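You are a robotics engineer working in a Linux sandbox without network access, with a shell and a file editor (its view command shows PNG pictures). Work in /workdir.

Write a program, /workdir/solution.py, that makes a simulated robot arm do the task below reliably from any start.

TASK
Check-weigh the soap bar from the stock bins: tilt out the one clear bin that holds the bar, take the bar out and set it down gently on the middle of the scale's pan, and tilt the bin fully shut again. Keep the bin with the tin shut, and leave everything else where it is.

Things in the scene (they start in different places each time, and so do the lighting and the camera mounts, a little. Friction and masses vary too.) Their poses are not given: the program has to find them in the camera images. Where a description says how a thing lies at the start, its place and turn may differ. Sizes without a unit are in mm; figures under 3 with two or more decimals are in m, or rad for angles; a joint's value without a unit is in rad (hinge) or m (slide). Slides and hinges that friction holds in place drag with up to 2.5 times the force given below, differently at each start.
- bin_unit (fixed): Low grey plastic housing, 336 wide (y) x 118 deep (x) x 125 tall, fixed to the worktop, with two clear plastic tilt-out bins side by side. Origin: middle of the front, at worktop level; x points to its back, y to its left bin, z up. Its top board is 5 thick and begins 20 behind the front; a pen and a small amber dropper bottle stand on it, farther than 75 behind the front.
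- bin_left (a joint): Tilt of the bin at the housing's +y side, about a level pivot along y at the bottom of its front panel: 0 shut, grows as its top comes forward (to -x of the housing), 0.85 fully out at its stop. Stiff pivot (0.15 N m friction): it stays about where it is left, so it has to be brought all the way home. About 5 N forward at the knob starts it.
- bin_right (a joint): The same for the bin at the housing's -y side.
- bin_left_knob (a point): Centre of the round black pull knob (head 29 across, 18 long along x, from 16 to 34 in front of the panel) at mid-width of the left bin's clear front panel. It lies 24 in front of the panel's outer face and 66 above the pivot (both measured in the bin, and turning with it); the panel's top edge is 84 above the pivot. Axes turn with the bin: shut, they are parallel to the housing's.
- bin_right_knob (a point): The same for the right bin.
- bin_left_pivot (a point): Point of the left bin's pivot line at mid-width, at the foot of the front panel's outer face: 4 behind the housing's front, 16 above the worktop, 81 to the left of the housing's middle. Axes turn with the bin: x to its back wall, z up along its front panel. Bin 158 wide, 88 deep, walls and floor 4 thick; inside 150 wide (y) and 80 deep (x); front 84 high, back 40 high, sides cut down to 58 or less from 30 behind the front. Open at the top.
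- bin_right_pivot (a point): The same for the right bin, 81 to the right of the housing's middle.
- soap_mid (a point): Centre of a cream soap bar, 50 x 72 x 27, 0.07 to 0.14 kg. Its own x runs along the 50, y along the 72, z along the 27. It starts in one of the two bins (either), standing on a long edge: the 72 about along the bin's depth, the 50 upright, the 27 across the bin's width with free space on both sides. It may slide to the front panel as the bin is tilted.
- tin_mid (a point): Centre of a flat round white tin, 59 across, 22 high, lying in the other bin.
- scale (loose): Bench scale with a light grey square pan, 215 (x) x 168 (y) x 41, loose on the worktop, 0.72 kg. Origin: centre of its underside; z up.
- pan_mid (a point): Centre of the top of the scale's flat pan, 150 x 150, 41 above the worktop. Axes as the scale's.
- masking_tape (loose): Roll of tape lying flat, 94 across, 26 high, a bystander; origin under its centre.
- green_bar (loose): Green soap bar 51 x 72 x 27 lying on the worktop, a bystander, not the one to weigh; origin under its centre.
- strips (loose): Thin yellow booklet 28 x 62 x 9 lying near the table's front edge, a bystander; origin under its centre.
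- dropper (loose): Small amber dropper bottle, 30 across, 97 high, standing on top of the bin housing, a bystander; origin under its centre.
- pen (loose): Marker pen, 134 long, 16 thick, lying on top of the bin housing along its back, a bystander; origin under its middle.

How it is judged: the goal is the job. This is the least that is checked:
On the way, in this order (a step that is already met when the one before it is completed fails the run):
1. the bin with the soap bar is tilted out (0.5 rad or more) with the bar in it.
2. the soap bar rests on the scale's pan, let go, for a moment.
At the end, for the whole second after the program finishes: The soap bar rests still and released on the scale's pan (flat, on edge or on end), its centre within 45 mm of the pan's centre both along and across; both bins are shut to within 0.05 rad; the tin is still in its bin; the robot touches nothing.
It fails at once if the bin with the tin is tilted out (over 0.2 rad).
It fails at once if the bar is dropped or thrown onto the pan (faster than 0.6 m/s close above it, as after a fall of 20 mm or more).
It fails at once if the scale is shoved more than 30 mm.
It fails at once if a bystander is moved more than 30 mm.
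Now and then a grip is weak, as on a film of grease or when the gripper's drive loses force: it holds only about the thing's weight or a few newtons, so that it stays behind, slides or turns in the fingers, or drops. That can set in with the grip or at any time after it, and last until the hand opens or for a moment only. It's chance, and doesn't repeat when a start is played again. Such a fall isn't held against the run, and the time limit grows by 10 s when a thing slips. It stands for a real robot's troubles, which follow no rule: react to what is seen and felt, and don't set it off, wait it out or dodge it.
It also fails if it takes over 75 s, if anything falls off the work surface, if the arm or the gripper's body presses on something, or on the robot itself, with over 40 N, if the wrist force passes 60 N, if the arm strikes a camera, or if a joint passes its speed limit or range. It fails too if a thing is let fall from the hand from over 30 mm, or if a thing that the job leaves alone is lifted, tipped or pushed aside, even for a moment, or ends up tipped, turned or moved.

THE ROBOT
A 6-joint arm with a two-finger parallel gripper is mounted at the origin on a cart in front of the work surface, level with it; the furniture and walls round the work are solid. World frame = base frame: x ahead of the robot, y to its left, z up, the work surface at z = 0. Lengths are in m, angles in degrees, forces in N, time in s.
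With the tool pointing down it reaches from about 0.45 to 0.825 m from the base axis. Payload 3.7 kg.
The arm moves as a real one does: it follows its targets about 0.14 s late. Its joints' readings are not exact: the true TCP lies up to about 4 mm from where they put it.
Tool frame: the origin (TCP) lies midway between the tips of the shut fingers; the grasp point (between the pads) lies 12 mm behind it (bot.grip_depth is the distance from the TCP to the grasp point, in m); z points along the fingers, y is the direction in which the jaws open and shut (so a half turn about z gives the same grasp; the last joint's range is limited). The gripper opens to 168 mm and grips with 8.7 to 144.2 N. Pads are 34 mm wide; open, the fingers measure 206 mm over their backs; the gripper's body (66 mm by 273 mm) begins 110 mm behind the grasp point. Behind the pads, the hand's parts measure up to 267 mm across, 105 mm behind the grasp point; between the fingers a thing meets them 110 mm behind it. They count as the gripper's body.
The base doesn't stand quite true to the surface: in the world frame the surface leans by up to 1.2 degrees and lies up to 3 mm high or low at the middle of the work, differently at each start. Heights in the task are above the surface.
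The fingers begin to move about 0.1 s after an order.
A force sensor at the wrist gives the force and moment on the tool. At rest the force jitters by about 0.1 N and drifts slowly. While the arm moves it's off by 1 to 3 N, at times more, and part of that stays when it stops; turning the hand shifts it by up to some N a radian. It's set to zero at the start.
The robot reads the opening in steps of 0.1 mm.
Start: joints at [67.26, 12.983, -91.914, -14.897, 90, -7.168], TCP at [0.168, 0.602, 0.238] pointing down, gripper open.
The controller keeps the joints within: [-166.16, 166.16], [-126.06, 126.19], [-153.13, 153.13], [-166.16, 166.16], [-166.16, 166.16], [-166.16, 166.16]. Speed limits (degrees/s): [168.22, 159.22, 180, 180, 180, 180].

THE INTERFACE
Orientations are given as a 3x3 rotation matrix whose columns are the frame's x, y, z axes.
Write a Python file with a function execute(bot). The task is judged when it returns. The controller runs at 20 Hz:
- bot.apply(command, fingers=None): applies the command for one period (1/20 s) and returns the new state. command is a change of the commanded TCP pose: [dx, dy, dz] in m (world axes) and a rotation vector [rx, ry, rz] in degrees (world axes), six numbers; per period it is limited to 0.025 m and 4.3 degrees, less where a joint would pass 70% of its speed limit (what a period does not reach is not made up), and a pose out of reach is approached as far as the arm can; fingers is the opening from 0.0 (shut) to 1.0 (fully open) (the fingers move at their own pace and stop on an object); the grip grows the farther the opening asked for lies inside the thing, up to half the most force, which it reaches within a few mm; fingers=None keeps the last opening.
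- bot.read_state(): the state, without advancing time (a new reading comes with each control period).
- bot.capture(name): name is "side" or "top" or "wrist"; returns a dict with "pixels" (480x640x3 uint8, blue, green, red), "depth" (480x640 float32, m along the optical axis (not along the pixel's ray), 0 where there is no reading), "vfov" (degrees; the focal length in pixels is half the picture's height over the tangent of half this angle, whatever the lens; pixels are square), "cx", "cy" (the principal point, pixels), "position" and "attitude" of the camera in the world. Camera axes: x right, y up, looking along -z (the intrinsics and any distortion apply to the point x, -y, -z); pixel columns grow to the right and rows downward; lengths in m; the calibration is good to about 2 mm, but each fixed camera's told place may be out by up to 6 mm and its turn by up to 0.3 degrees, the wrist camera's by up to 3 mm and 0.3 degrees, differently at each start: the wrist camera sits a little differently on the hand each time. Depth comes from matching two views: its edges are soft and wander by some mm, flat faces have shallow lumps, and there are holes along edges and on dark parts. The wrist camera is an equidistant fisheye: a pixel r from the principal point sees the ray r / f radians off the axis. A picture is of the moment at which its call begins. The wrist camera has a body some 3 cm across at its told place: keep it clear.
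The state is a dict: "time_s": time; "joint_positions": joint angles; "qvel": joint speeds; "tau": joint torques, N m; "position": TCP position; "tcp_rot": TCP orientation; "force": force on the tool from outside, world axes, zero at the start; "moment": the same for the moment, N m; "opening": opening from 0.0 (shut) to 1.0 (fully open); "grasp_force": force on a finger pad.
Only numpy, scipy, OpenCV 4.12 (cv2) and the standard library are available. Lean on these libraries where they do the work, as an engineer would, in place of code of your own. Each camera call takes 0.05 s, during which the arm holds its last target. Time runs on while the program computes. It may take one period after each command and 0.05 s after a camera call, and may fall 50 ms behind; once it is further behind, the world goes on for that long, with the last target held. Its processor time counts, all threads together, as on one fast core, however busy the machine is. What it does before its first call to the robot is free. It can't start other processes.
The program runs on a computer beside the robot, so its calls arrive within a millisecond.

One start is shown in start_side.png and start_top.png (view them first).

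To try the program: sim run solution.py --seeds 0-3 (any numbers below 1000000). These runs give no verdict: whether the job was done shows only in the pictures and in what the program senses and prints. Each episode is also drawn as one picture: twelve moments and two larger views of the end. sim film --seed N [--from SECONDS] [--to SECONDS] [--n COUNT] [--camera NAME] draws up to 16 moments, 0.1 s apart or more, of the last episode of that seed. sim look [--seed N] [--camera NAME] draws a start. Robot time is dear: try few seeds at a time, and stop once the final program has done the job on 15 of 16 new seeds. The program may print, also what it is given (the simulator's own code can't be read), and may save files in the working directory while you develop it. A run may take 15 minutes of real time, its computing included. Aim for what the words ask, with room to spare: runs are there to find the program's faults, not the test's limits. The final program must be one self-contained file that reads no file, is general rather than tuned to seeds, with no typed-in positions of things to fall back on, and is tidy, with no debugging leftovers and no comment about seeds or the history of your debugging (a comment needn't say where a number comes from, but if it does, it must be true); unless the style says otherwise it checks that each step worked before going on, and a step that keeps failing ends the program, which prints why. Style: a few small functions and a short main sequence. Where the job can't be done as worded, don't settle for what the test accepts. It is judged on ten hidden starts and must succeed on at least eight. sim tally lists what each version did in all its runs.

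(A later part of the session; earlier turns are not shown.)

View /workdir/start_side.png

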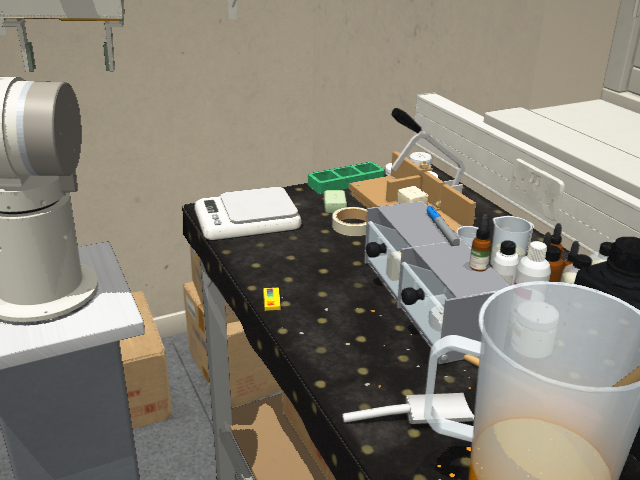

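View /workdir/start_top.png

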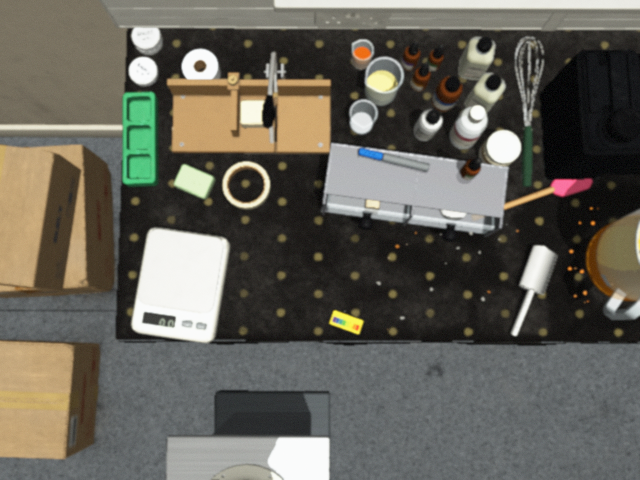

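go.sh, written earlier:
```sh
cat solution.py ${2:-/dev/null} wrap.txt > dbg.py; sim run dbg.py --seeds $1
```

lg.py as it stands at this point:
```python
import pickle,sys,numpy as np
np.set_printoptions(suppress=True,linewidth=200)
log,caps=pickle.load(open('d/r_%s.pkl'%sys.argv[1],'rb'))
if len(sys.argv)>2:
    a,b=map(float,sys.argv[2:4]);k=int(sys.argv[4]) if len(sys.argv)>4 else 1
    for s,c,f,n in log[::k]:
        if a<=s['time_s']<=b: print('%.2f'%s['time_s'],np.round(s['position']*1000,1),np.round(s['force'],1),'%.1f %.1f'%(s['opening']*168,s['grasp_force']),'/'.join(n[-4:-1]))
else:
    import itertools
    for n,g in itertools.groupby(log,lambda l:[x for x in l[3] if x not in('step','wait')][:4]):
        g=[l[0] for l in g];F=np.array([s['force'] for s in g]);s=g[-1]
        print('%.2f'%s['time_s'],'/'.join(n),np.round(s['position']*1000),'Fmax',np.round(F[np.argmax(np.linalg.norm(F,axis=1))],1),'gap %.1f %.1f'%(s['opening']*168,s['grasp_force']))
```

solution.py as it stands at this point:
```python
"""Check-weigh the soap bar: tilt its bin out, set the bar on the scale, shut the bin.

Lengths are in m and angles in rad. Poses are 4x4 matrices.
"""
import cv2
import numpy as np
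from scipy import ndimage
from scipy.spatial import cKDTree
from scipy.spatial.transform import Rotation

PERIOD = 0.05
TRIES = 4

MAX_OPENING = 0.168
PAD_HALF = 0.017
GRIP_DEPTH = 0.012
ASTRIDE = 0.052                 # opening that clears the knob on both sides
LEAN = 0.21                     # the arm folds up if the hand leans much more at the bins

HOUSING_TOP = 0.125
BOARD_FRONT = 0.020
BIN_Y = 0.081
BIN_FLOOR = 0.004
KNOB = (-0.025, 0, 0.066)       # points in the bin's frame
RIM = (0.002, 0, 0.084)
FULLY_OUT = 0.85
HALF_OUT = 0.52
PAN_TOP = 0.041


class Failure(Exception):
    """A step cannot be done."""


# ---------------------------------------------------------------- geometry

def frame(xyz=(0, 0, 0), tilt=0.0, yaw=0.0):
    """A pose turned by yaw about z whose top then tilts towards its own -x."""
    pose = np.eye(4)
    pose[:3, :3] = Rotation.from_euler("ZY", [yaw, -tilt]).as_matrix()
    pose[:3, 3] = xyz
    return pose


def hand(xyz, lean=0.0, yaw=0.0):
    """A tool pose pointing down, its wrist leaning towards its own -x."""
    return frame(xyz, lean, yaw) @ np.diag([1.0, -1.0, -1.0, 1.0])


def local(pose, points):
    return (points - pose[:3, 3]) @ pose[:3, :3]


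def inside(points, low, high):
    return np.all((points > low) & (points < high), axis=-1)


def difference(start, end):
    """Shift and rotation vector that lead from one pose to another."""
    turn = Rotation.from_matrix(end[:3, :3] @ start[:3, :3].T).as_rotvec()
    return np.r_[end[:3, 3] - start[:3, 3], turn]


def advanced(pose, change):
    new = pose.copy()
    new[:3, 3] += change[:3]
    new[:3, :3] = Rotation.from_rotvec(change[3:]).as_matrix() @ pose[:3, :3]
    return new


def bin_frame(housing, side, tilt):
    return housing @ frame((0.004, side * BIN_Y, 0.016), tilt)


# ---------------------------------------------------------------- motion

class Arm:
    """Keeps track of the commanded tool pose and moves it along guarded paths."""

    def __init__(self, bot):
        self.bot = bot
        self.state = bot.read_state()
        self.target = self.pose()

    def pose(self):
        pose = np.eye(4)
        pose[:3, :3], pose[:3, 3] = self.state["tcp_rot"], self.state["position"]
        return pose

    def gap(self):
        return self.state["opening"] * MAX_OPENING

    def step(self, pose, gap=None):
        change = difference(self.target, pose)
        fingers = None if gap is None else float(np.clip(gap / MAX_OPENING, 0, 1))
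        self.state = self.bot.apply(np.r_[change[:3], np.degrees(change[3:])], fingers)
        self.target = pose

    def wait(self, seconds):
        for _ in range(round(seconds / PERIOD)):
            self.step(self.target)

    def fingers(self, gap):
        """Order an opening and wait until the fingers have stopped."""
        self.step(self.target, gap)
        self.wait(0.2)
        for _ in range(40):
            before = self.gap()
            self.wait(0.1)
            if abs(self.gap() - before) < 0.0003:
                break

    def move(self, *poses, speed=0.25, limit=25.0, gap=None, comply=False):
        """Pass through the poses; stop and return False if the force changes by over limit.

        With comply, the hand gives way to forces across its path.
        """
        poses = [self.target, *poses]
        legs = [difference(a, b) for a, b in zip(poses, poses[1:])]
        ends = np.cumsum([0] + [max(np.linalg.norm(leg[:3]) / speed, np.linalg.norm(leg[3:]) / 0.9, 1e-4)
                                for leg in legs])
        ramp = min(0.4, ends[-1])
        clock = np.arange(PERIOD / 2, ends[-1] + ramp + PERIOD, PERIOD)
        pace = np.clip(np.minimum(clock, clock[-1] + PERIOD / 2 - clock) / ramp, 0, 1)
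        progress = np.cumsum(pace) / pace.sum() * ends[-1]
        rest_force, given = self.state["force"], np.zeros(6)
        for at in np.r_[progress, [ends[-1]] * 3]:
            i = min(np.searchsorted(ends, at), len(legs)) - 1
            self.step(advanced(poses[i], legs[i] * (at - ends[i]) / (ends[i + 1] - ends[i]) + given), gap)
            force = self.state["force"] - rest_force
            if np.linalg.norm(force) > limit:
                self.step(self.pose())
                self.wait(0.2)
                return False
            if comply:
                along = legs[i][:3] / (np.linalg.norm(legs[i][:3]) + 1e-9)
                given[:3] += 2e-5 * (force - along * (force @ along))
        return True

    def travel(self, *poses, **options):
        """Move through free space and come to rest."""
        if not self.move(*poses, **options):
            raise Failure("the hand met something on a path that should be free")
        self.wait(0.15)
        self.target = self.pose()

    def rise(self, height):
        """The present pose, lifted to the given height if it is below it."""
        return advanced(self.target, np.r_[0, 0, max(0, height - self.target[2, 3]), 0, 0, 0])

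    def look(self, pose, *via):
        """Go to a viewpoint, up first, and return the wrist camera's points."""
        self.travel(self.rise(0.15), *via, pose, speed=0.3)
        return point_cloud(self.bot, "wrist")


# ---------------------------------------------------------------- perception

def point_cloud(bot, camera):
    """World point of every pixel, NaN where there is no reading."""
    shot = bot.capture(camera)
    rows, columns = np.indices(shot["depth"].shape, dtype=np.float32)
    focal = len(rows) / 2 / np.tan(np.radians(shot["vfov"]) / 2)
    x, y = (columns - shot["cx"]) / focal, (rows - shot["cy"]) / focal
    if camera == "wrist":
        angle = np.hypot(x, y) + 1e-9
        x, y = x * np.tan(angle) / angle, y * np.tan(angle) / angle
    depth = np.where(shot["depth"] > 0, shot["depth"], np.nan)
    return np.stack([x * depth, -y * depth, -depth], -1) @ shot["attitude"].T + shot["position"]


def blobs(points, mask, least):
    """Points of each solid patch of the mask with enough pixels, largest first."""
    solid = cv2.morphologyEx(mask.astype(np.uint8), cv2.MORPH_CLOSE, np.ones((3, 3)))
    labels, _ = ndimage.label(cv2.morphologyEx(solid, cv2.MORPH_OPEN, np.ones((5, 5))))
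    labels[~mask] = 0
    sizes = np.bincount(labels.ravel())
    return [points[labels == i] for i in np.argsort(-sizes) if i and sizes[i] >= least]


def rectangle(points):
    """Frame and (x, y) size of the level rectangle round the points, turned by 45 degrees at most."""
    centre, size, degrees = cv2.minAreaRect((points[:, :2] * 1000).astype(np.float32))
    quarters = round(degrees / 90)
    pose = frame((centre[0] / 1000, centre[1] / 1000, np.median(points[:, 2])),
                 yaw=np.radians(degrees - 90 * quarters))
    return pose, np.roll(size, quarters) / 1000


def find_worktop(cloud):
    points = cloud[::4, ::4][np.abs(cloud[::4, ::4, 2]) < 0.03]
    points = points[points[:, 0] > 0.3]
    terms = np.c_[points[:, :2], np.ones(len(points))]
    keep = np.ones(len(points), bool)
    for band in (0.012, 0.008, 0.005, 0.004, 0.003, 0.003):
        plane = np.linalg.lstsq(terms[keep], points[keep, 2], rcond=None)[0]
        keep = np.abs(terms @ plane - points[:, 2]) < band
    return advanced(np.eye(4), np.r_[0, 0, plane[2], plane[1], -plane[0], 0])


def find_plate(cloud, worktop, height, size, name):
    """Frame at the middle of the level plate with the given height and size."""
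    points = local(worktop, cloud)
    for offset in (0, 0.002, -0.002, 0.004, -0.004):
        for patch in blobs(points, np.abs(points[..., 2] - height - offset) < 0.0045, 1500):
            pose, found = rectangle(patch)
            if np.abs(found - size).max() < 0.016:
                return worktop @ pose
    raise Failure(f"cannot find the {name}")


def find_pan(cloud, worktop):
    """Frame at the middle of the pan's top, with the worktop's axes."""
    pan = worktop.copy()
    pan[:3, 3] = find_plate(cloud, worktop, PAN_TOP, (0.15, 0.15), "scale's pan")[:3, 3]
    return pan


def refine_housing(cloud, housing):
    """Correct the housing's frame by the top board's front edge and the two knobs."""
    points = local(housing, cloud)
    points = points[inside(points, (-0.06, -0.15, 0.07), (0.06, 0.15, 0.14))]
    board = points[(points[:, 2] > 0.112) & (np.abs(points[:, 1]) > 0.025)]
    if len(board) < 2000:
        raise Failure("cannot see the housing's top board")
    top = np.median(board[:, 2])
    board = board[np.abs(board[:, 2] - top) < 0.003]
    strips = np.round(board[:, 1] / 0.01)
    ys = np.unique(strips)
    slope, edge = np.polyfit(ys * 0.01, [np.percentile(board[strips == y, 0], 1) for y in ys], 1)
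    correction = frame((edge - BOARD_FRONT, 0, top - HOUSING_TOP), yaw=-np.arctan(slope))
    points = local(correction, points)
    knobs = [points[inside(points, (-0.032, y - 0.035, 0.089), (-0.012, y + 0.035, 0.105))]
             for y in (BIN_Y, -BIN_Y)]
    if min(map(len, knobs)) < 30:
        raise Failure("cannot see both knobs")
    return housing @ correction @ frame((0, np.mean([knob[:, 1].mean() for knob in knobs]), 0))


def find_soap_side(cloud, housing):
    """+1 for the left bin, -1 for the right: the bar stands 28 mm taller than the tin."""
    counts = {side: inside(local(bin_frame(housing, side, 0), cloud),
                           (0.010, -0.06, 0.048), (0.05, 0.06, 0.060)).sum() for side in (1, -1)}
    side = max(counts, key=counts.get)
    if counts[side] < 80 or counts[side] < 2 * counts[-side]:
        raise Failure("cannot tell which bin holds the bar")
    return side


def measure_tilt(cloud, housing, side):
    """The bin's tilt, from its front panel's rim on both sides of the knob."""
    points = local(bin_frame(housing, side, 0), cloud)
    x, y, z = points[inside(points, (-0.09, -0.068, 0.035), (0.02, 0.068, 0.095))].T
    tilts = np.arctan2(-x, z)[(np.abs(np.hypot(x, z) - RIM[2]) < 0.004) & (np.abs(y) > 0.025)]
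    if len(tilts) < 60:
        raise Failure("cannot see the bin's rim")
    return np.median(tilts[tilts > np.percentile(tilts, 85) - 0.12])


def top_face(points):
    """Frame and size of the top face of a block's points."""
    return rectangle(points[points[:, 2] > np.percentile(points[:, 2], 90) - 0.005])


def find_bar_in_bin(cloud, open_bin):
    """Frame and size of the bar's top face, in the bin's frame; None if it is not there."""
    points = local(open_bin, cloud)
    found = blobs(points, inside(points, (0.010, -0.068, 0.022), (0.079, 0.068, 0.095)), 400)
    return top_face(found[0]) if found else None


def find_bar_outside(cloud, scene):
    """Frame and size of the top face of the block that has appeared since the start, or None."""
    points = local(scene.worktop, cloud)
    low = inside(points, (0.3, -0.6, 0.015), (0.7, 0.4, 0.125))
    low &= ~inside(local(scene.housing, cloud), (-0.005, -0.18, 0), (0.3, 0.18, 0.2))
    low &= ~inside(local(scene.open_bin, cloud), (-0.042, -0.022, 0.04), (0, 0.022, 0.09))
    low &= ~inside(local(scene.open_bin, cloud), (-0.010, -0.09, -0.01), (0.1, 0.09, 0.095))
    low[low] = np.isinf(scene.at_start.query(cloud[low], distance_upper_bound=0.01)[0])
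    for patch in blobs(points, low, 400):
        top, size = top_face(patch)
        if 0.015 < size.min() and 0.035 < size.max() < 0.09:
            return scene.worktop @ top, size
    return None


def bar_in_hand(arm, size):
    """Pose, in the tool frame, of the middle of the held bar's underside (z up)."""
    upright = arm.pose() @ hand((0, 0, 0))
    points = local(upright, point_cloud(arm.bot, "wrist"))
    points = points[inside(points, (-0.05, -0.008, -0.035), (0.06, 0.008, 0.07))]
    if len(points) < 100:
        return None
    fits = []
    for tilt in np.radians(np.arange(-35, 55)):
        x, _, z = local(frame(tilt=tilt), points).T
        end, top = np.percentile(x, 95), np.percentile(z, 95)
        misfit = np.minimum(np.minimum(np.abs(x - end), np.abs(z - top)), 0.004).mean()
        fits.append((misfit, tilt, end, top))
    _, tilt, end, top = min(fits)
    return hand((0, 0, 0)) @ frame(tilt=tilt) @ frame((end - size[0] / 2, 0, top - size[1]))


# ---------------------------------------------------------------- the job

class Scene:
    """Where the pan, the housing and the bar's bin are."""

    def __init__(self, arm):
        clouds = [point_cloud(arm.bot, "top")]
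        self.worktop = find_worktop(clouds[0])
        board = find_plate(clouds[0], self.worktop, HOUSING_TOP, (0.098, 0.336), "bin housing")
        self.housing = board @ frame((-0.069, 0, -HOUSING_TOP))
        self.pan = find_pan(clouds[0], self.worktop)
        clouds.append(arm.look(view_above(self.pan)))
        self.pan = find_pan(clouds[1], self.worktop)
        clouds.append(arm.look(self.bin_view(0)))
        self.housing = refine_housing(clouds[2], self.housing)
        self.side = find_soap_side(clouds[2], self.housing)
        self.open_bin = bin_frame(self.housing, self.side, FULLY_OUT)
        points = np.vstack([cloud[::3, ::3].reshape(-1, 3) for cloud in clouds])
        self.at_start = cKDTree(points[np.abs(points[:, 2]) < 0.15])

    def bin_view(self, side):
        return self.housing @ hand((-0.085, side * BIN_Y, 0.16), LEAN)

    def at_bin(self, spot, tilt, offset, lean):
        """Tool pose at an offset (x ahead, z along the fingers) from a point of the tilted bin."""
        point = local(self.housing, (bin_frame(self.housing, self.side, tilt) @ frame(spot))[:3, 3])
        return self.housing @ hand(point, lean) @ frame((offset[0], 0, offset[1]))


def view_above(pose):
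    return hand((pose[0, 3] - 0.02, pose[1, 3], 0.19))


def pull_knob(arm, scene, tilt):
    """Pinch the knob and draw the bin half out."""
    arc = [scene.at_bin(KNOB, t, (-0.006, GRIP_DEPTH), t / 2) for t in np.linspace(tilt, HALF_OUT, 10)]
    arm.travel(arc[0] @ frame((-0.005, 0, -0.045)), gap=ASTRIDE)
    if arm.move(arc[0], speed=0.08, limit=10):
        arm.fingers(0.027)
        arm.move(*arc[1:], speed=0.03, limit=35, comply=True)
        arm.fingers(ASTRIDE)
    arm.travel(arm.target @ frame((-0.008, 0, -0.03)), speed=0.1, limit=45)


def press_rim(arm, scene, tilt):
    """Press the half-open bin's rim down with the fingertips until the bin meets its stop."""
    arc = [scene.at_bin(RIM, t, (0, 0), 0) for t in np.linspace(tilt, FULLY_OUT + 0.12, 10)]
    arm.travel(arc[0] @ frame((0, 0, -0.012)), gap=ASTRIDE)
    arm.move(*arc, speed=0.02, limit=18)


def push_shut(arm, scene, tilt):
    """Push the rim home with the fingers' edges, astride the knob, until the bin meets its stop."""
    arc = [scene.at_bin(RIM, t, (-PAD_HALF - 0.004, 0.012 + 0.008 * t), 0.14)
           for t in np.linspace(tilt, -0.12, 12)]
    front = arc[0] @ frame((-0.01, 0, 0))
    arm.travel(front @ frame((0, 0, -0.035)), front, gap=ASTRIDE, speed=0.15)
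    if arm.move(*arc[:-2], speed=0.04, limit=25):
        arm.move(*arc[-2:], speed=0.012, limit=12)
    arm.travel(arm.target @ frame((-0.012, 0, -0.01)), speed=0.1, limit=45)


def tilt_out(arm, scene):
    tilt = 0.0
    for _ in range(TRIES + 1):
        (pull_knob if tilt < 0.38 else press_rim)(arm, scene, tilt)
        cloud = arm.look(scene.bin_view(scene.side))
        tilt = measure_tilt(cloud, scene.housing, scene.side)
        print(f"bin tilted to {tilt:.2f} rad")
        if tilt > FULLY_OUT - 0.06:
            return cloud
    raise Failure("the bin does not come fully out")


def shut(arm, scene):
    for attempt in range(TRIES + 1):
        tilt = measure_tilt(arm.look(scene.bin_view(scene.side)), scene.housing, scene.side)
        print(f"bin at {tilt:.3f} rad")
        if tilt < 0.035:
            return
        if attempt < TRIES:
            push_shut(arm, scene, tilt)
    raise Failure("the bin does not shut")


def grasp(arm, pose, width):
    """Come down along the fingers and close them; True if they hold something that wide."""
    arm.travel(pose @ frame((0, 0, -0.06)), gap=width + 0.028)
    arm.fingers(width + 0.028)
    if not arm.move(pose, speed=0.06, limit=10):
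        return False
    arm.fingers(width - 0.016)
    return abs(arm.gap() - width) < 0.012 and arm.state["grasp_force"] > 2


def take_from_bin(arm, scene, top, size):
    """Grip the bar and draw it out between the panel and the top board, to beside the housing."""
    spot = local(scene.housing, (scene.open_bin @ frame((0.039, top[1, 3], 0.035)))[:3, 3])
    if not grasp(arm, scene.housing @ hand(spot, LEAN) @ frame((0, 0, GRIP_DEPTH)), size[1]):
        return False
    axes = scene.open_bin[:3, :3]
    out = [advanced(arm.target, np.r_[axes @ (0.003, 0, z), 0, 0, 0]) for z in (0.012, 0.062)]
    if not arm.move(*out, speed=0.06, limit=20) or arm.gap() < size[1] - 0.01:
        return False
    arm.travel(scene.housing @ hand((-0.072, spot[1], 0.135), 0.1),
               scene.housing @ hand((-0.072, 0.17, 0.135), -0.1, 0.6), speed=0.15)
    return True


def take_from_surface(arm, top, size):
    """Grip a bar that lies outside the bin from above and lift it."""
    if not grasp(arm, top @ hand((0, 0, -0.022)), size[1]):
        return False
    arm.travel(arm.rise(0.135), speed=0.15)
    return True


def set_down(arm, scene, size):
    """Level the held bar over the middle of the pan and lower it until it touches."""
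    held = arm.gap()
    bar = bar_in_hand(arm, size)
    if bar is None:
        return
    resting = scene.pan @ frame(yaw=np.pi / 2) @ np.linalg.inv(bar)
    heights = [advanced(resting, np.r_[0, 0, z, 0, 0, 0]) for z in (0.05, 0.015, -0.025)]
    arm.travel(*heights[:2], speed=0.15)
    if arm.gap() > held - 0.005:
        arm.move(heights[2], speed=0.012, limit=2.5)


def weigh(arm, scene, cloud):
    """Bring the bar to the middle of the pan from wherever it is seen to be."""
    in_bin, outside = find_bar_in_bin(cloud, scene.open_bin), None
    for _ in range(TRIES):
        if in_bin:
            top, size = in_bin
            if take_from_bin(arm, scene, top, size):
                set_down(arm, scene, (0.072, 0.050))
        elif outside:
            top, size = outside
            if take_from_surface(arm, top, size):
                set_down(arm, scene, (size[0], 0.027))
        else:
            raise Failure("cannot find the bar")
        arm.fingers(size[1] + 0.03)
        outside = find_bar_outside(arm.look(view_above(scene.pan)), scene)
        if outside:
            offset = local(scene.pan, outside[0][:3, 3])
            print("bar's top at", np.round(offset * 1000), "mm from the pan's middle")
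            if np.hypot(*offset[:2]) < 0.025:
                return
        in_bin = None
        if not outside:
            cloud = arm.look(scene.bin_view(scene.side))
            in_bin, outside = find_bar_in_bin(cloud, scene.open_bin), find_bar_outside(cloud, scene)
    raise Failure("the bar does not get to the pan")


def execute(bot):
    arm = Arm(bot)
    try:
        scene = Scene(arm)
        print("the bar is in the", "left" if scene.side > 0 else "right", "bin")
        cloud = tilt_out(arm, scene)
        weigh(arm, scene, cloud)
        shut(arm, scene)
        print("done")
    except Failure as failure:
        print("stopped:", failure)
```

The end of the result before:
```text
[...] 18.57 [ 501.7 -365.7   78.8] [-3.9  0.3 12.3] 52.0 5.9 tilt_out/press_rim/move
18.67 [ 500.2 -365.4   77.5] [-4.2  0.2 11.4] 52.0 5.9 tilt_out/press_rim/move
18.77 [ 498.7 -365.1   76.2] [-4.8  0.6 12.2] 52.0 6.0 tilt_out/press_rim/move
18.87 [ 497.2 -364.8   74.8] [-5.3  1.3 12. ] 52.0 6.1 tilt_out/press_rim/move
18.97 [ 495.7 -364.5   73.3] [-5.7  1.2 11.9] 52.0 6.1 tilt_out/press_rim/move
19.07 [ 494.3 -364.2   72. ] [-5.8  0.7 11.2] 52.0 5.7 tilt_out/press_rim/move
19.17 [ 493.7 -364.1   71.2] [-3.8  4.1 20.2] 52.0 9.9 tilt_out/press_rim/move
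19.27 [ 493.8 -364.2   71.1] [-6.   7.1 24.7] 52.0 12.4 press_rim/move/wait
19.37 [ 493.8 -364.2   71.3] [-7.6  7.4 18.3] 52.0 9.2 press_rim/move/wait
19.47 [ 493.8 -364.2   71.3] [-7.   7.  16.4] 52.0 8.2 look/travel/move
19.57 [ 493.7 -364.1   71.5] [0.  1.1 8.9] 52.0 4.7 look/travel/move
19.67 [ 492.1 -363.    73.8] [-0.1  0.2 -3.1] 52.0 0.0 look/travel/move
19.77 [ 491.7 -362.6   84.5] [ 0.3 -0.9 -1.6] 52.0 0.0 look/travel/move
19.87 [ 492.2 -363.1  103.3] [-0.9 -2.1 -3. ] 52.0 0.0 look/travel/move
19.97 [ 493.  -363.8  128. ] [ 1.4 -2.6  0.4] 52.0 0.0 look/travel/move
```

```bash
cd /workdir; python3 lg.py 58039 40.4 44.7 2;python3 lg.py 58039 31 33.6 3; python3 lg.py 58039 21.5 22.8 2
cat > caps.py <<'E'
import pickle,sys,cv2,numpy as np
log,caps=pickle.load(open('d/r_%s.pkl'%sys.argv[1],'rb'))
ims=[cv2.putText(c['pixels'].copy(),'%d t=%.1f'%(i,s['time_s']),(10,470),0,1,(0,0,255),2) for i,(n,c,s) in enumerate(caps)][1:]
while len(ims)%3: ims.append(ims[0]*0)
cv2.imwrite('a.png',np.vstack([np.hstack(ims[i:i+3]) for i in range(0,len(ims),3)]))
E
python3 caps.py 58039
```

View /workdir/a.png

```text
40.42 [ 467.2 -358.4   49.8] [ 0.3 -0.2  0.3] 52.0 0.0 push_shut/travel/wait
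40.52 [ 467.2 -358.4   49.9] [ 0.4 -0.2  0.3] 52.0 0.0 shut/push_shut/move
40.62 [ 467.5 -358.5   50.1] [ 0.1  0.  -0.3] 52.0 0.0 shut/push_shut/move
40.73 [ 469.  -359.1   50.9] [ 0.1 -0.7  0.5] 52.0 0.0 shut/push_shut/move
40.83 [ 471.1 -359.3   51. ] [-0.2 -0.2  0.1] 52.0 0.0 shut/push_shut/move
40.92 [ 474.  -359.6   51.1] [ 0.1 -0.4 -0.2] 52.0 0.0 shut/push_shut/move
41.02 [ 477.  -359.8   51.8] [ 0.4  0.  -0.5] 52.0 0.0 shut/push_shut/move
41.12 [ 479.4 -360.1   53.4] [-2.4  0.4 -3.1] 52.0 1.5 shut/push_shut/move
41.23 [ 481.6 -360.6   55.8] [-2.2  0.8 -2.7] 52.0 1.5 shut/push_shut/move
41.33 [ 484.8 -361.4   59.2] [-1.1  1.7 -2.8] 52.0 1.4 shut/push_shut/move
41.42 [ 488.1 -362.2   62.3] [-0.7  1.4 -3.8] 52.0 1.3 shut/push_shut/move
41.52 [ 491.2 -362.9   64.8] [-1.8  0.5 -3.1] 52.0 1.3 shut/push_shut/move
41.62 [ 494.4 -363.5   67.2] [-1.5  0.3 -3.5] 52.0 1.3 shut/push_shut/move
41.73 [ 497.7 -364.3   69.7] [-1.8  0.3 -3.4] 52.0 1.3 shut/push_shut/move
41.83 [ 501.1 -365.1   72.2] [-2.4  0.2 -3. ] 52.0 1.3 shut/push_shut/move
41.92 [ 504.4 -365.8   73.9] [-1.7 -0.2 -2.2] 52.0 1.4 shut/push_shut/move
42.02 [ 507.8 -366.5   75.4] [-2.6  1.1 -1.3] 52.0 1.7 shut/push_shut/move
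42.12 [ 511.3 -367.2   76.8] [-2.6  0.4 -0.5] 52.0 1.6 shut/push_shut/move
42.23 [ 514.8 -367.9   78.1] [-1.8  0.9 -0.1] 52.0 1.6 shut/push_shut/move
42.33 [ 518.4 -368.6   79.2] [-2.3 -0.4 -0.5] 52.0 1.5 shut/push_shut/move
42.42 [ 522.  -369.3   80.1] [-2.5 -0.3 -1. ] 52.0 1.5 shut/push_shut/move
42.52 [ 525.5 -370.    80.9] [-2.6 -1.3 -1.5] 52.0 1.5 shut/push_shut/move
42.62 [ 528.5 -370.6   81.4] [-2.4 -1.4 -1.2] 52.0 1.5 shut/push_shut/move
42.73 [ 530.6 -371.    81.7] [-2.6 -1.5 -1.3] 52.0 1.6 shut/push_shut/move
42.83 [ 531.7 -371.2   81.8] [-2.3 -1.5 -2.2] 52.0 1.6 shut/push_shut/move
42.92 [ 532.1 -371.3   81.9] [-3. -2. -3.] 52.0 1.6 shut/push_shut/move
43.02 [ 532.1 -371.3   81.9] [-2.8 -1.8 -3.4] 52.0 1.6 shut/push_shut/move
43.12 [ 532.3 -371.3   82. ] [-2.9 -1.  -3.6] 52.0 1.6 shut/push_shut/move
43.23 [ 532.8 -371.4   82.1] [-2.9 -1.2 -3.3] 52.0 1.6 shut/push_shut/move
43.33 [ 533.5 -371.5   82.3] [-2.6 -0.6 -3.1] 52.0 1.6 shut/push_shut/move
43.42 [ 534.5 -371.7   82.3] [-3.  -1.1 -3.4] 52.0 1.6 shut/push_shut/move
43.52 [ 535.6 -371.9   82.4] [-3.1 -1.1 -3.1] 52.0 1.6 shut/push_shut/move
43.62 [ 536.8 -372.1   82.5] [-3.2 -1.3 -3. ] 52.0 1.6 shut/push_shut/move
43.73 [ 538.  -372.3   82.6] [-3.1 -0.5 -2.9] 52.0 1.6 shut/push_shut/move
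43.83 [ 539.1 -372.5   82.7] [-3.1 -0.8 -2.6] 52.0 2.0 shut/push_shut/move
43.92 [ 539.5 -372.7   82.4] [-28.3  14.8  20.2] 52.0 15.8 shut/push_shut/move
44.02 [ 539.5 -372.8   82.3] [-29.6  16.3  23.1] 52.0 16.5 push_shut/move/wait
44.12 [ 539.5 -372.7   82.4] [-28.   14.7  21.3] 52.0 15.5 push_shut/move/wait
44.23 [ 539.4 -372.7   82.4] [-21.2   9.5  16. ] 52.0 11.9 push_shut/travel/move
44.33 [ 538.8 -371.7   83.1] [ 0.9 -0.4 -0.6] 52.0 0.0 push_shut/travel/move
44.42 [ 534.6 -370.4   85.7] [ 0.1  0.8 -0.8] 52.0 0.0 push_shut/travel/move
44.52 [ 529.8 -370.3   90.3] [0.5 0.3 0.6] 52.0 0.0 push_shut/travel/move
44.62 [ 528.1 -371.    92.9] [ 0.2 -1.2  1.5] 52.0 0.0 push_shut/travel/move
31.07 [467.1 123.7  79.1] [-0.3 -0.1 -1.8] 26.8 72.1 set_down/travel/move
31.22 [467.6 123.9  79.3] [ 0.   0.1 -1.3] 26.8 72.1 set_down/travel/wait
31.37 [467.6 123.9  79.2] [-0.1  0.  -1.5] 26.8 72.1 weigh/set_down/move
31.52 [467.7 124.   78.9] [-0.2  0.1 -1.1] 26.8 72.1 weigh/set_down/move
31.67 [467.4 123.9  77.5] [ 0.   0.2 -1.3] 26.8 72.1 weigh/set_down/move
31.82 [467.3 123.8  75.6] [ 0.2  0.2 -1.2] 26.8 72.1 weigh/set_down/move
31.97 [467.2 123.7  73.8] [-0.3  0.1 -1.6] 26.8 72.1 weigh/set_down/move
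32.12 [467.2 123.7  72. ] [-0.3  0.2 -1.4] 26.8 72.1 weigh/set_down/move
32.27 [467.2 123.7  70.3] [-0.2 -0.1 -1.5] 26.8 72.1 weigh/set_down/move
32.42 [467.1 123.8  68.5] [-0.4  0.3 -1.3] 26.8 72.1 weigh/set_down/move
32.57 [467.1 123.8  66.7] [-0.3 -0.  -1.3] 26.8 72.1 weigh/set_down/move
32.72 [467.6 123.6  65.5] [-1.6  0.6  7.5] 26.8 72.1 weigh/set_down/move
32.87 [468.3 123.4  65.4] [-1.7  0.4  9.1] 26.8 72.1 set_down/move/wait
33.02 [468.3 123.4  65.4] [-1.7  0.2  7.6] 26.8 72.1 weigh/fingers
33.17 [467.7 123.6  65. ] [-0.   0.3 -0. ] 36.4 0.0 weigh/fingers/wait
33.32 [467.3 123.6  64.7] [-0.  0. -0.] 53.1 0.0 weigh/fingers/wait
33.47 [467.2 123.6  64.7] [-0.2  0.1  0.1] 54.6 0.0 weigh/fingers/wait
21.52 [ 540.5 -361.8  110.1] [ 1.2 -0.4 -1.4] 52.7 0.0 grasp/travel/move
21.62 [ 543.2 -363.   110.7] [ 0.6  0.  -0.2] 52.7 0.0 grasp/travel/move
21.72 [ 544.1 -364.   112.7] [ 0.5 -0.4  0.4] 52.7 0.0 grasp/travel/wait
21.82 [ 544.3 -364.4  113.5] [ 0.8 -0.   0.4] 52.7 0.0 take_from_bin/grasp/fingers
21.92 [ 544.4 -364.4  113.6] [ 0.4 -0.1  0.5] 52.7 0.0 grasp/fingers/wait
22.02 [ 544.4 -364.5  113.7] [ 0.5 -0.1  0.2] 52.7 0.0 grasp/fingers/wait
22.12 [ 544.4 -364.5  113.5] [ 0.6 -0.4  0.2] 52.7 0.0 grasp/fingers/wait
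22.22 [ 544.3 -364.4  113.1] [ 0.4 -0.3  0. ] 52.7 0.0 take_from_bin/grasp/move
22.32 [ 544.4 -364.6  112.5] [0.5 0.2 0.6] 52.7 0.0 take_from_bin/grasp/move
22.42 [ 544.8 -364.8  110.9] [ 0.1 -0.2  0.4] 52.7 0.0 take_from_bin/grasp/move
22.52 [ 545.5 -364.8  107.6] [0.3 0.4 0.8] 52.7 0.0 take_from_bin/grasp/move
22.62 [ 546.5 -364.7  102.9] [-0.8 -0.7  0.9] 52.7 0.0 take_from_bin/grasp/move
22.72 [ 547.6 -364.7   97.1] [ 0.5 -0.6  0.3] 52.7 0.0 take_from_bin/grasp/move
```

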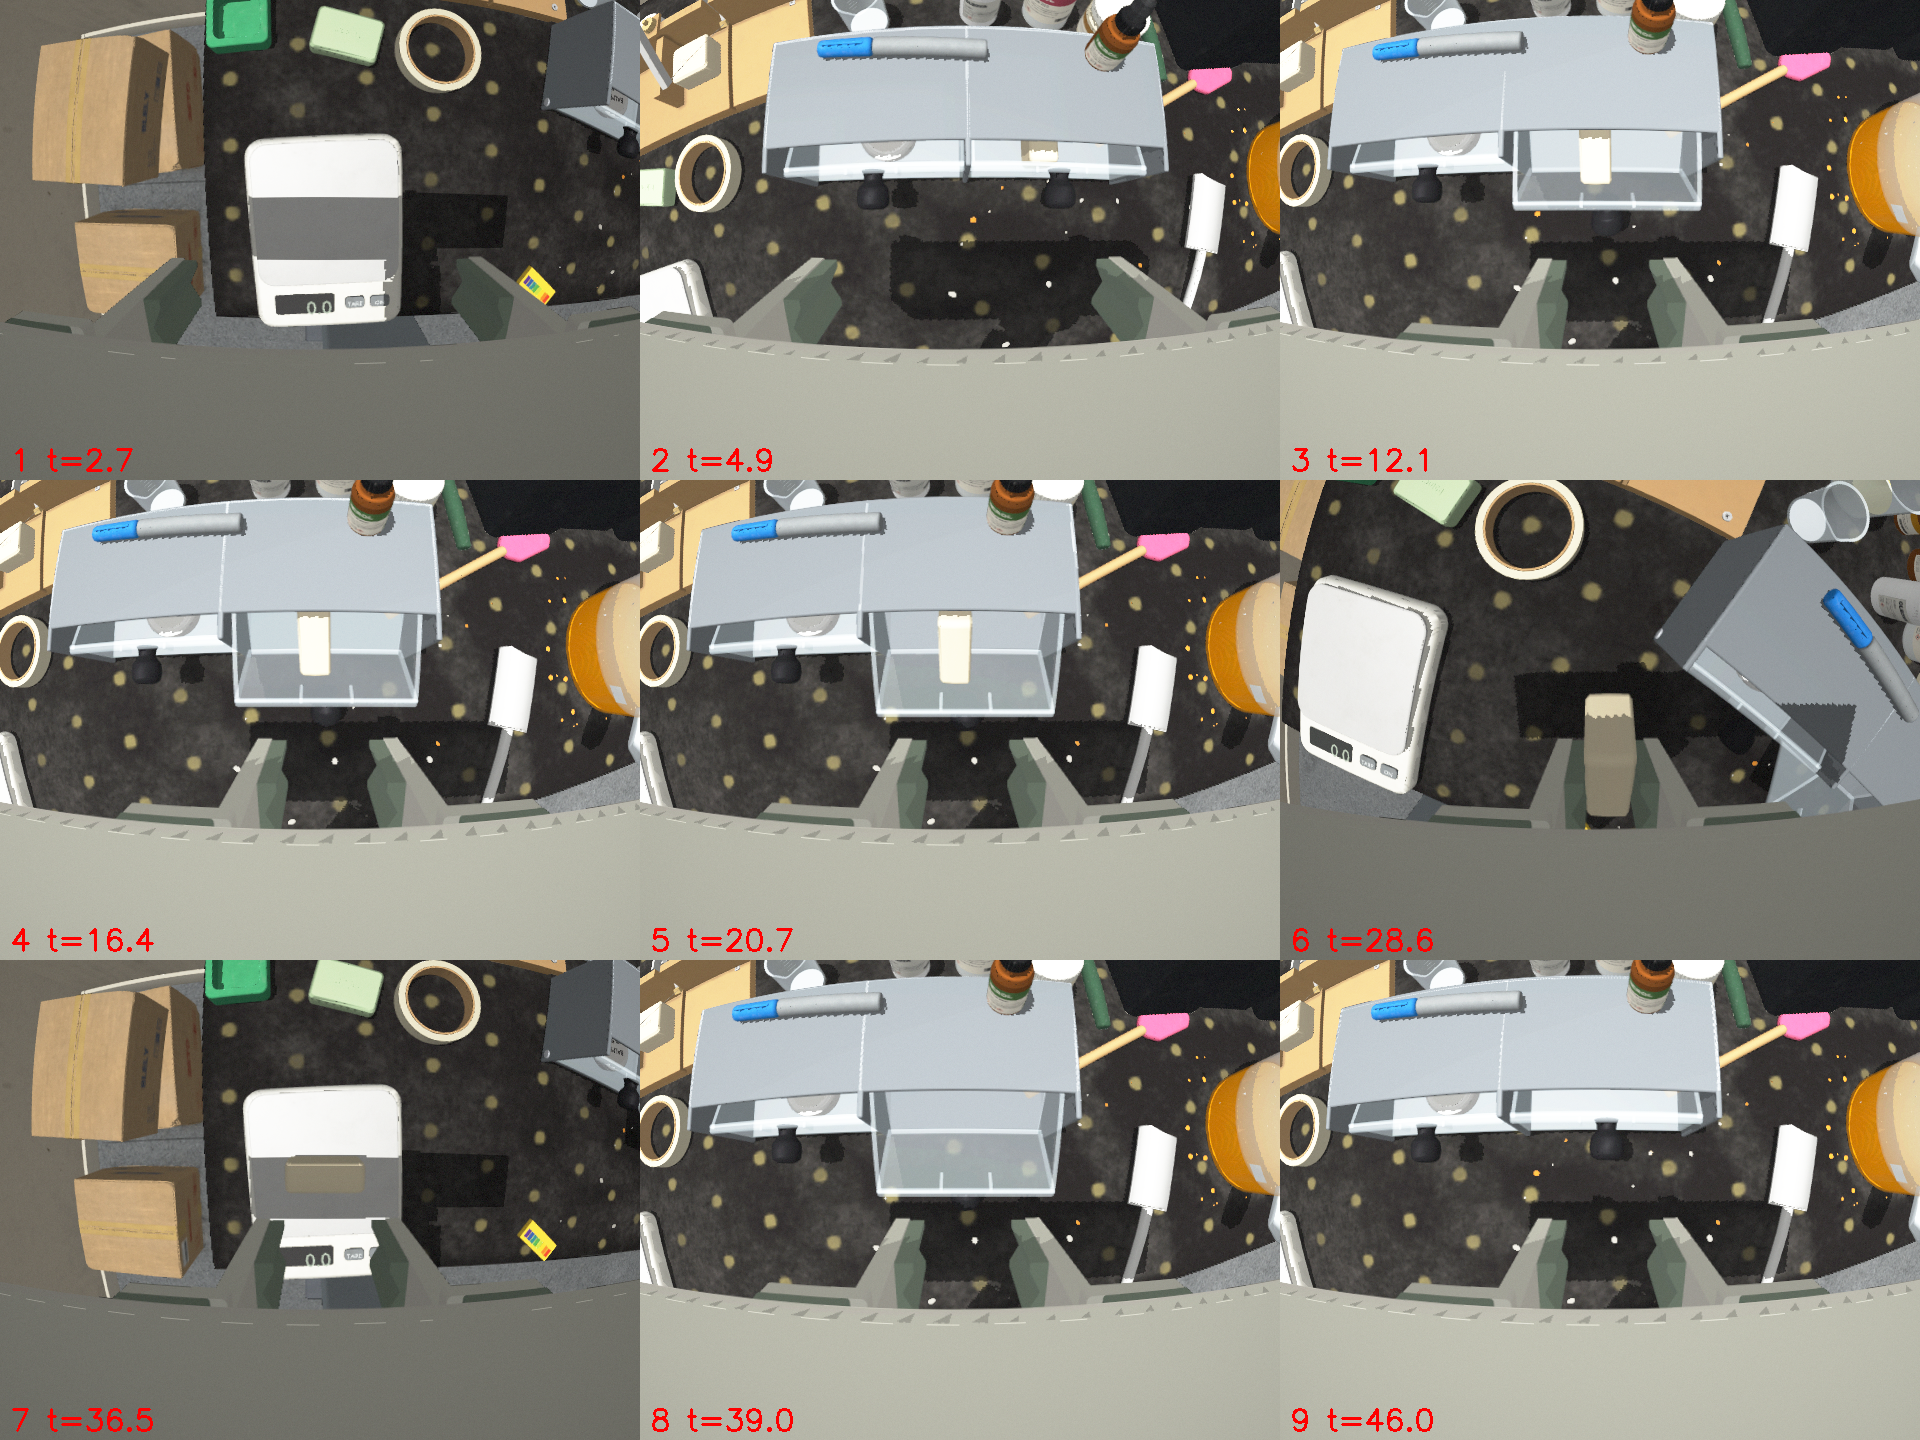

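```bash
cd /workdir; cat > ed.py <<'E'
s=open('solution.py').read()
def rep(a,b):
    global s
    assert s.count(a)==1,a
    s=s.replace(a,b)
def between(a,b,new):
    global s
    i=s.index(a);j=s.index(b,i) if b else len(s)
    s=s[:i]+new+s[j:]
rep('import cv2\n','from itertools import permutations\n\nimport cv2\n')
rep('PAN_TOP = 0.041\n','PAN_TOP = 0.041\nBAR = (0.072, 0.050, 0.027)\n')
rep('''def bin_frame(''','''def raised(pose, height):
    return frame((0, 0, height)) @ pose


def bin_frame(''')
rep('''        self.target = self.pose()

    def pose''','''        self.target = self.pose()
        self.free_force = self.state["force"]

    def pose''')
rep('limit=25.0, gap','limit=30.0, gap')
rep('stop and return False if the force changes by over limit.','stop and return False on a contact force over limit.')
rep('ramp = min(0.4, ends[-1])','ramp = 0.25 + speed')
rep('ends[-1] + ramp + PERIOD, PERIOD)','max(ends[-1], min(ramp, 4 * ends[-1])) + ramp, PERIOD)')
rep('rest_force, given = self.state["force"], np.zeros(6)','given = np.zeros(6)')
rep('- rest_force','- self.free_force')
rep('self.step(self.pose())','self.step(advanced(self.pose(), np.r_[4e-5 * force, 0, 0, 0]))')
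rep('''        self.wait(0.15)
        self.target = self.pose()
''','''        for _ in range(12):
            self.wait(PERIOD)
            if np.abs(self.state["qvel"]).max() < 0.7:
                break
        self.free_force = self.state["force"]
        if np.linalg.norm(difference(self.target, self.pose())[:3]) > 0.005:
            self.target = self.pose()
''')
rep('advanced(self.target, np.r_[0, 0, max(0, height - self.target[2, 3]), 0, 0, 0])','raised(self.target, max(0, height - self.target[2, 3]))')
between('def top_face','# ---------------------------------------------------------------- the job','''def top_face(points):
    """Frame and size of the top face of a block's points."""
    return rectangle(points[points[:, 2] > np.percentile(points[:, 2], 90) - 0.005])


def bar_size(measured):
    """The bar's edges in the order that best fits the measured x, y (and z) extents."""
    return min(permutations(BAR), key=lambda size: np.abs(np.subtract(size[:len(measured)], measured)).sum())


def find_bar_in_bin(cloud, scene):
    """The bar's place across the open bin and its size along the bin's axes, or None."""
    points = local(scene.open_bin, cloud)
    for patch in blobs(points, inside(points, (0.010, -0.068, 0.022), (0.079, 0.068, 0.095)), 400):
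        top, size = top_face(patch)
        return top[1, 3], bar_size((*size, top[2, 3] - BIN_FLOOR))
    return None


def find_bar_outside(cloud, scene):
    """Top face's frame and size of the block that has appeared since the start, or None."""
    points = local(scene.worktop, cloud)
    new = inside(points, (0.3, -0.6, 0.015), (0.7, 0.4, 0.125))
    new &= ~inside(local(scene.housing, cloud), (-0.005, -0.18, 0), (0.3, 0.18, 0.2))
    new &= ~inside(local(scene.open_bin, cloud), (-0.010, -0.09, -0.01), (0.1, 0.09, 0.095))
    new[new] = np.isinf(scene.at_start.query(cloud[new], distance_upper_bound=0.01)[0])
    for patch in blobs(points, new, 400):
        top, size = top_face(patch)
        if 0.018 < size.min() and 0.038 < size.max() < 0.09:
            return scene.worktop @ top, bar_size(size)
    return None


def find_bar_in_hand(arm, size):
    """Pose, in the tool frame, of the middle of the held bar's underside (z up), or None."""
    upright = hand((0, 0, 0))
    points = local(arm.pose() @ upright, point_cloud(arm.bot, "wrist"))
    points = points[inside(points, (-0.05, -0.008, -0.035), (0.06, 0.008, 0.07))]
    if len(points) < 100 or arm.gap() < size[1] - 0.008:
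        return None
    fits = []
    for tilt in np.radians(np.arange(-35, 55)):
        x, _, z = local(frame(tilt=tilt), points).T
        end, top = np.percentile(x, 95), np.percentile(z, 95)
        misfit = np.minimum(np.minimum(np.abs(x - end), np.abs(z - top)), 0.004).mean()
        fits.append((misfit, tilt, end, top))
    _, tilt, end, top = min(fits)
    return upright @ frame(tilt=tilt) @ frame((end - size[0] / 2, 0, top - size[2]))


def obstruction(cloud, pose, width):
    """Number of points in the way of the open fingers and the gripper's body at a grasp pose."""
    points = local(pose, cloud[cloud[..., 2] < 0.14])
    points[:, :2] = np.abs(points[:, :2])
    fingers = inside(points, (0, width / 2 + 0.009, -0.12), (0.021, width / 2 + 0.037, 0.003))
    return np.sum(fingers | inside(points, (0, 0, -0.3), (0.037, 0.141, -0.114)))


''')
rep('''        self.open_bin = bin_frame(''','''        self.shut_reading = measure_tilt(clouds[2], self.housing, self.side)
        self.open_bin = bin_frame(''')
between('def pull_knob','','''def pull_knob(arm, scene, tilt):
    """Pinch the knob and draw the bin half out."""
    arc = [scene.at_bin(KNOB, t, (-0.006, GRIP_DEPTH), t / 2) for t in np.linspace(tilt, HALF_OUT, 10)]
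    arm.travel(arc[0] @ frame((-0.005, 0, -0.045)), gap=ASTRIDE)
    if arm.move(arc[0], speed=0.08, limit=10):
        arm.fingers(0.027)
        arm.move(*arc[1:], speed=0.025, limit=35, comply=True)
        arm.fingers(ASTRIDE)
    arm.travel(arm.target @ frame((-0.008, 0, -0.03)), speed=0.1)


def press_rim(arm, scene, tilt):
    """Press the half-open bin's rim down with the fingertips until the bin meets its stop.

    The tips move forward faster than the rim, so that friction helps.
    """
    arc = [scene.at_bin(RIM, t, (0.022 - 0.032 * t, 0), 0) for t in np.linspace(tilt, FULLY_OUT + 0.12, 10)]
    arm.travel(raised(arc[0], 0.012), gap=ASTRIDE)
    arm.move(*arc, speed=0.018, limit=17)


def push_shut(arm, scene, tilt):
    """Push the rim home with the fingers' edges, astride the knob, until the bin meets its stop.

    The fingers rise faster than the rim, so that friction helps.
    """
    def behind_rim(t):
        return scene.at_bin(RIM, t, (-PAD_HALF - 0.004, 0.012 + 0.008 * t), 0.14)

    tilt = max(tilt, 0.1)
    front = behind_rim(tilt) @ frame((-0.01, 0, 0))
    arm.travel(front @ frame((0, 0, -0.035)), front, gap=ASTRIDE, speed=0.15)
    if arm.move(*map(behind_rim, np.linspace(tilt, 0.08, 10)), speed=0.04, limit=20):
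        arm.move(behind_rim(-0.12), speed=0.005, limit=12)
    arm.travel(arm.target @ frame((-0.012, 0, -0.01)), speed=0.1, limit=40)


def tilt_out(arm, scene):
    """Bring the bar's bin out to its stop; returns the last view of it."""
    tilt = 0.0
    for _ in range(TRIES + 1):
        (pull_knob if tilt < 0.38 else press_rim)(arm, scene, tilt)
        cloud = arm.look(scene.bin_view(scene.side))
        tilt = measure_tilt(cloud, scene.housing, scene.side)
        print(f"bin tilted to {tilt:.2f} rad")
        if tilt > FULLY_OUT - 0.06:
            return cloud
    raise Failure("the bin does not come fully out")


def shut(arm, scene):
    """Push the bin until its rim is seen where it was at the start."""
    tilt = measure_tilt(arm.look(scene.bin_view(scene.side)), scene.housing, scene.side)
    for _ in range(TRIES):
        push_shut(arm, scene, tilt)
        tilt = measure_tilt(arm.look(scene.bin_view(scene.side)), scene.housing, scene.side)
        print(f"bin shut to {tilt - scene.shut_reading:.3f} rad")
        if tilt - scene.shut_reading < 0.02:
            return
    raise Failure("the bin does not shut")


def grasp(arm, pose, width):
    """Come down along the fingers and close them; True if they hold something that wide."""
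    arm.travel(pose @ frame((0, 0, -0.06)), gap=width + 0.028)
    if not arm.move(pose, speed=0.06, limit=10):
        return False
    arm.fingers(width - 0.016)
    return abs(arm.gap() - width) < 0.01


def take_from_bin(arm, scene, across, size):
    """Grip the bar and draw it out between the panel and the top board, to beside the housing."""
    spot = local(scene.housing, (scene.open_bin @ frame((0.039, across, 0.035)))[:3, 3])
    grip = scene.housing @ hand(spot, LEAN) @ frame((0, 0, GRIP_DEPTH))
    if not grasp(arm, grip, size[1]):
        return False
    out = [frame(scene.open_bin[:3, :3] @ (0.003, 0, z)) @ grip for z in (0.012, 0.062)]
    if not arm.move(*out, speed=0.06, limit=20):
        arm.move(grip, speed=0.03)
        return False
    if arm.gap() < size[1] - 0.008:
        return False
    arm.travel(scene.housing @ hand((-0.072, spot[1], 0.135), 0.1),
               scene.housing @ hand((-0.072, 0.17, 0.135), -0.1, 0.6), speed=0.15)
    return True


def take_from_surface(arm, cloud, top, size):
    """Grip a bar that lies outside the bin, where there is room, and lift it; returns its size as held."""
    options = [(top @ frame(yaw=yaw) @ hand((shift * held[0], 0, -0.55 * size[2])), held)
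               for shift in (0, -0.25, 0.25)
               for yaw, held in ((0, size), (np.pi / 2, (size[1], size[0], size[2])))]
    grip, held = min(options, key=lambda option: obstruction(cloud, option[0], option[1][1]) // 25)
    arm.travel(raised(grip, 0.15 - grip[2, 3]))
    if not grasp(arm, grip, held[1]):
        return None
    arm.travel(arm.rise(0.135), speed=0.15)
    return held


def set_down(arm, scene, lean, size):
    """Level the held bar over the middle of the pan and lower it until it touches.

    The hand is turned to lean sideways, clear of the tall things behind the scale.
    """
    arm.travel(scene.pan @ hand((0, 0, 0.085), lean, np.pi / 2), speed=0.15)
    bar = find_bar_in_hand(arm, size)
    if bar is None:
        print("the bar has slipped out")
        return
    resting = scene.pan @ frame(yaw=np.pi / 2) @ np.linalg.inv(bar)
    arm.travel(raised(resting, 0.04), speed=0.1)
    if arm.move(raised(resting, 0.007), speed=0.04, limit=4):
        arm.move(raised(resting, -0.02), speed=0.008, limit=2.5)


def search(arm, scene):
    """Look at the pan and at the bin, the nearer first, and return the view that shows the bar."""
    views = [view_above(scene.pan), scene.bin_view(scene.side)]
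    for view in sorted(views, key=lambda view: abs(view[1, 3] - arm.target[1, 3])):
        cloud = arm.look(view)
        if find_bar_outside(cloud, scene) or (view is views[1] and find_bar_in_bin(cloud, scene)):
            return cloud
    raise Failure("cannot find the bar")


def weigh(arm, scene, cloud):
    """Bring the bar to the middle of the pan from wherever it is seen to be."""
    outside = None
    for _ in range(TRIES):
        if outside:
            size = take_from_surface(arm, cloud, *outside)
            if size:
                set_down(arm, scene, 0, size)
        else:
            in_bin = find_bar_in_bin(cloud, scene)
            if in_bin and take_from_bin(arm, scene, *in_bin):
                set_down(arm, scene, LEAN - FULLY_OUT, in_bin[1])
        arm.fingers(max(arm.gap() + 0.024, ASTRIDE))
        cloud = search(arm, scene)
        outside = find_bar_outside(cloud, scene)
        if outside:
            off_centre = np.hypot(*local(scene.pan, outside[0][:3, 3])[:2])
            print(f"the bar lies {off_centre * 1000:.0f} mm from the pan's middle")
            if off_centre < 0.025:
                return
    raise Failure("the bar does not get to the pan")


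def execute(bot):
    arm = Arm(bot)
    try:
        scene = Scene(arm)
        print("the bar is in the", "left" if scene.side > 0 else "right", "bin")
        cloud = tilt_out(arm, scene)
        weigh(arm, scene, cloud)
        shut(arm, scene)
        print("done")
    except Failure as failure:
        print("stopped:", failure)
''')
open('solution.py','w').write(s)
E
python3 ed.py; bash go.sh 1-4
```

```text
seed 1: ran (36.22 s, 0.07 s of it while the program computed)
  peaks (forces smoothed over 0.04 s; joint_speed as a share of its limit): {'wrist_N': 47.58, 'joint_speed': 0.29}
  printed:
    the bar is in the right bin
    bin tilted to 0.05 rad
    bin tilted to 0.07 rad
    bin tilted to 0.09 rad
    bin tilted to 0.11 rad
    bin tilted to 0.13 rad
    stopped: the bin does not come fully out
    tag 83055 min q3 -135.0
seed 2: ran (4.35 s)
  peaks (forces smoothed over 0.04 s; joint_speed as a share of its limit): {'wrist_N': 1.39, 'joint_speed': 0.24}
  printed:
    stopped: cannot find the scale's pan
    tag 63356 min q3 -130.7
seed 3: ran (46.81 s, 0.21 s of it while the program computed)
  peaks (forces smoothed over 0.04 s; joint_speed as a share of its limit): {'wrist_N': 26.94, 'joint_speed': 0.32}
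  printed:
    the bar is in the right bin
    bin tilted to 0.49 rad
    bin tilted to 0.82 rad
    the bar lies 2 mm from the pan's middle
    bin shut to -0.003 rad
    done
    tag 83845 min q3 -136.1
seed 4: ran (28.82 s, 0.07 s of it while the program computed)
  peaks (forces smoothed over 0.04 s; joint_speed as a share of its limit): {'wrist_N': 39.01, 'joint_speed': 0.36}
  printed:
    the bar is in the right bin
    bin tilted to 0.51 rad
    bin tilted to 0.50 rad
    bin tilted to 0.49 rad
    bin tilted to 0.47 rad
    bin tilted to 0.46 rad
    stopped: the bin does not come fully out
    tag 37206 min q3 -133.7
seed 1 drawn, picture: /workdir/pics/film_11_1.png
seed 2 drawn, picture: /workdir/pics/film_11_2.png
seed 3 drawn, picture: /workdir/pics/film_11_3.png
seed 4 drawn, picture: /workdir/pics/film_11_4.png
4 run
```

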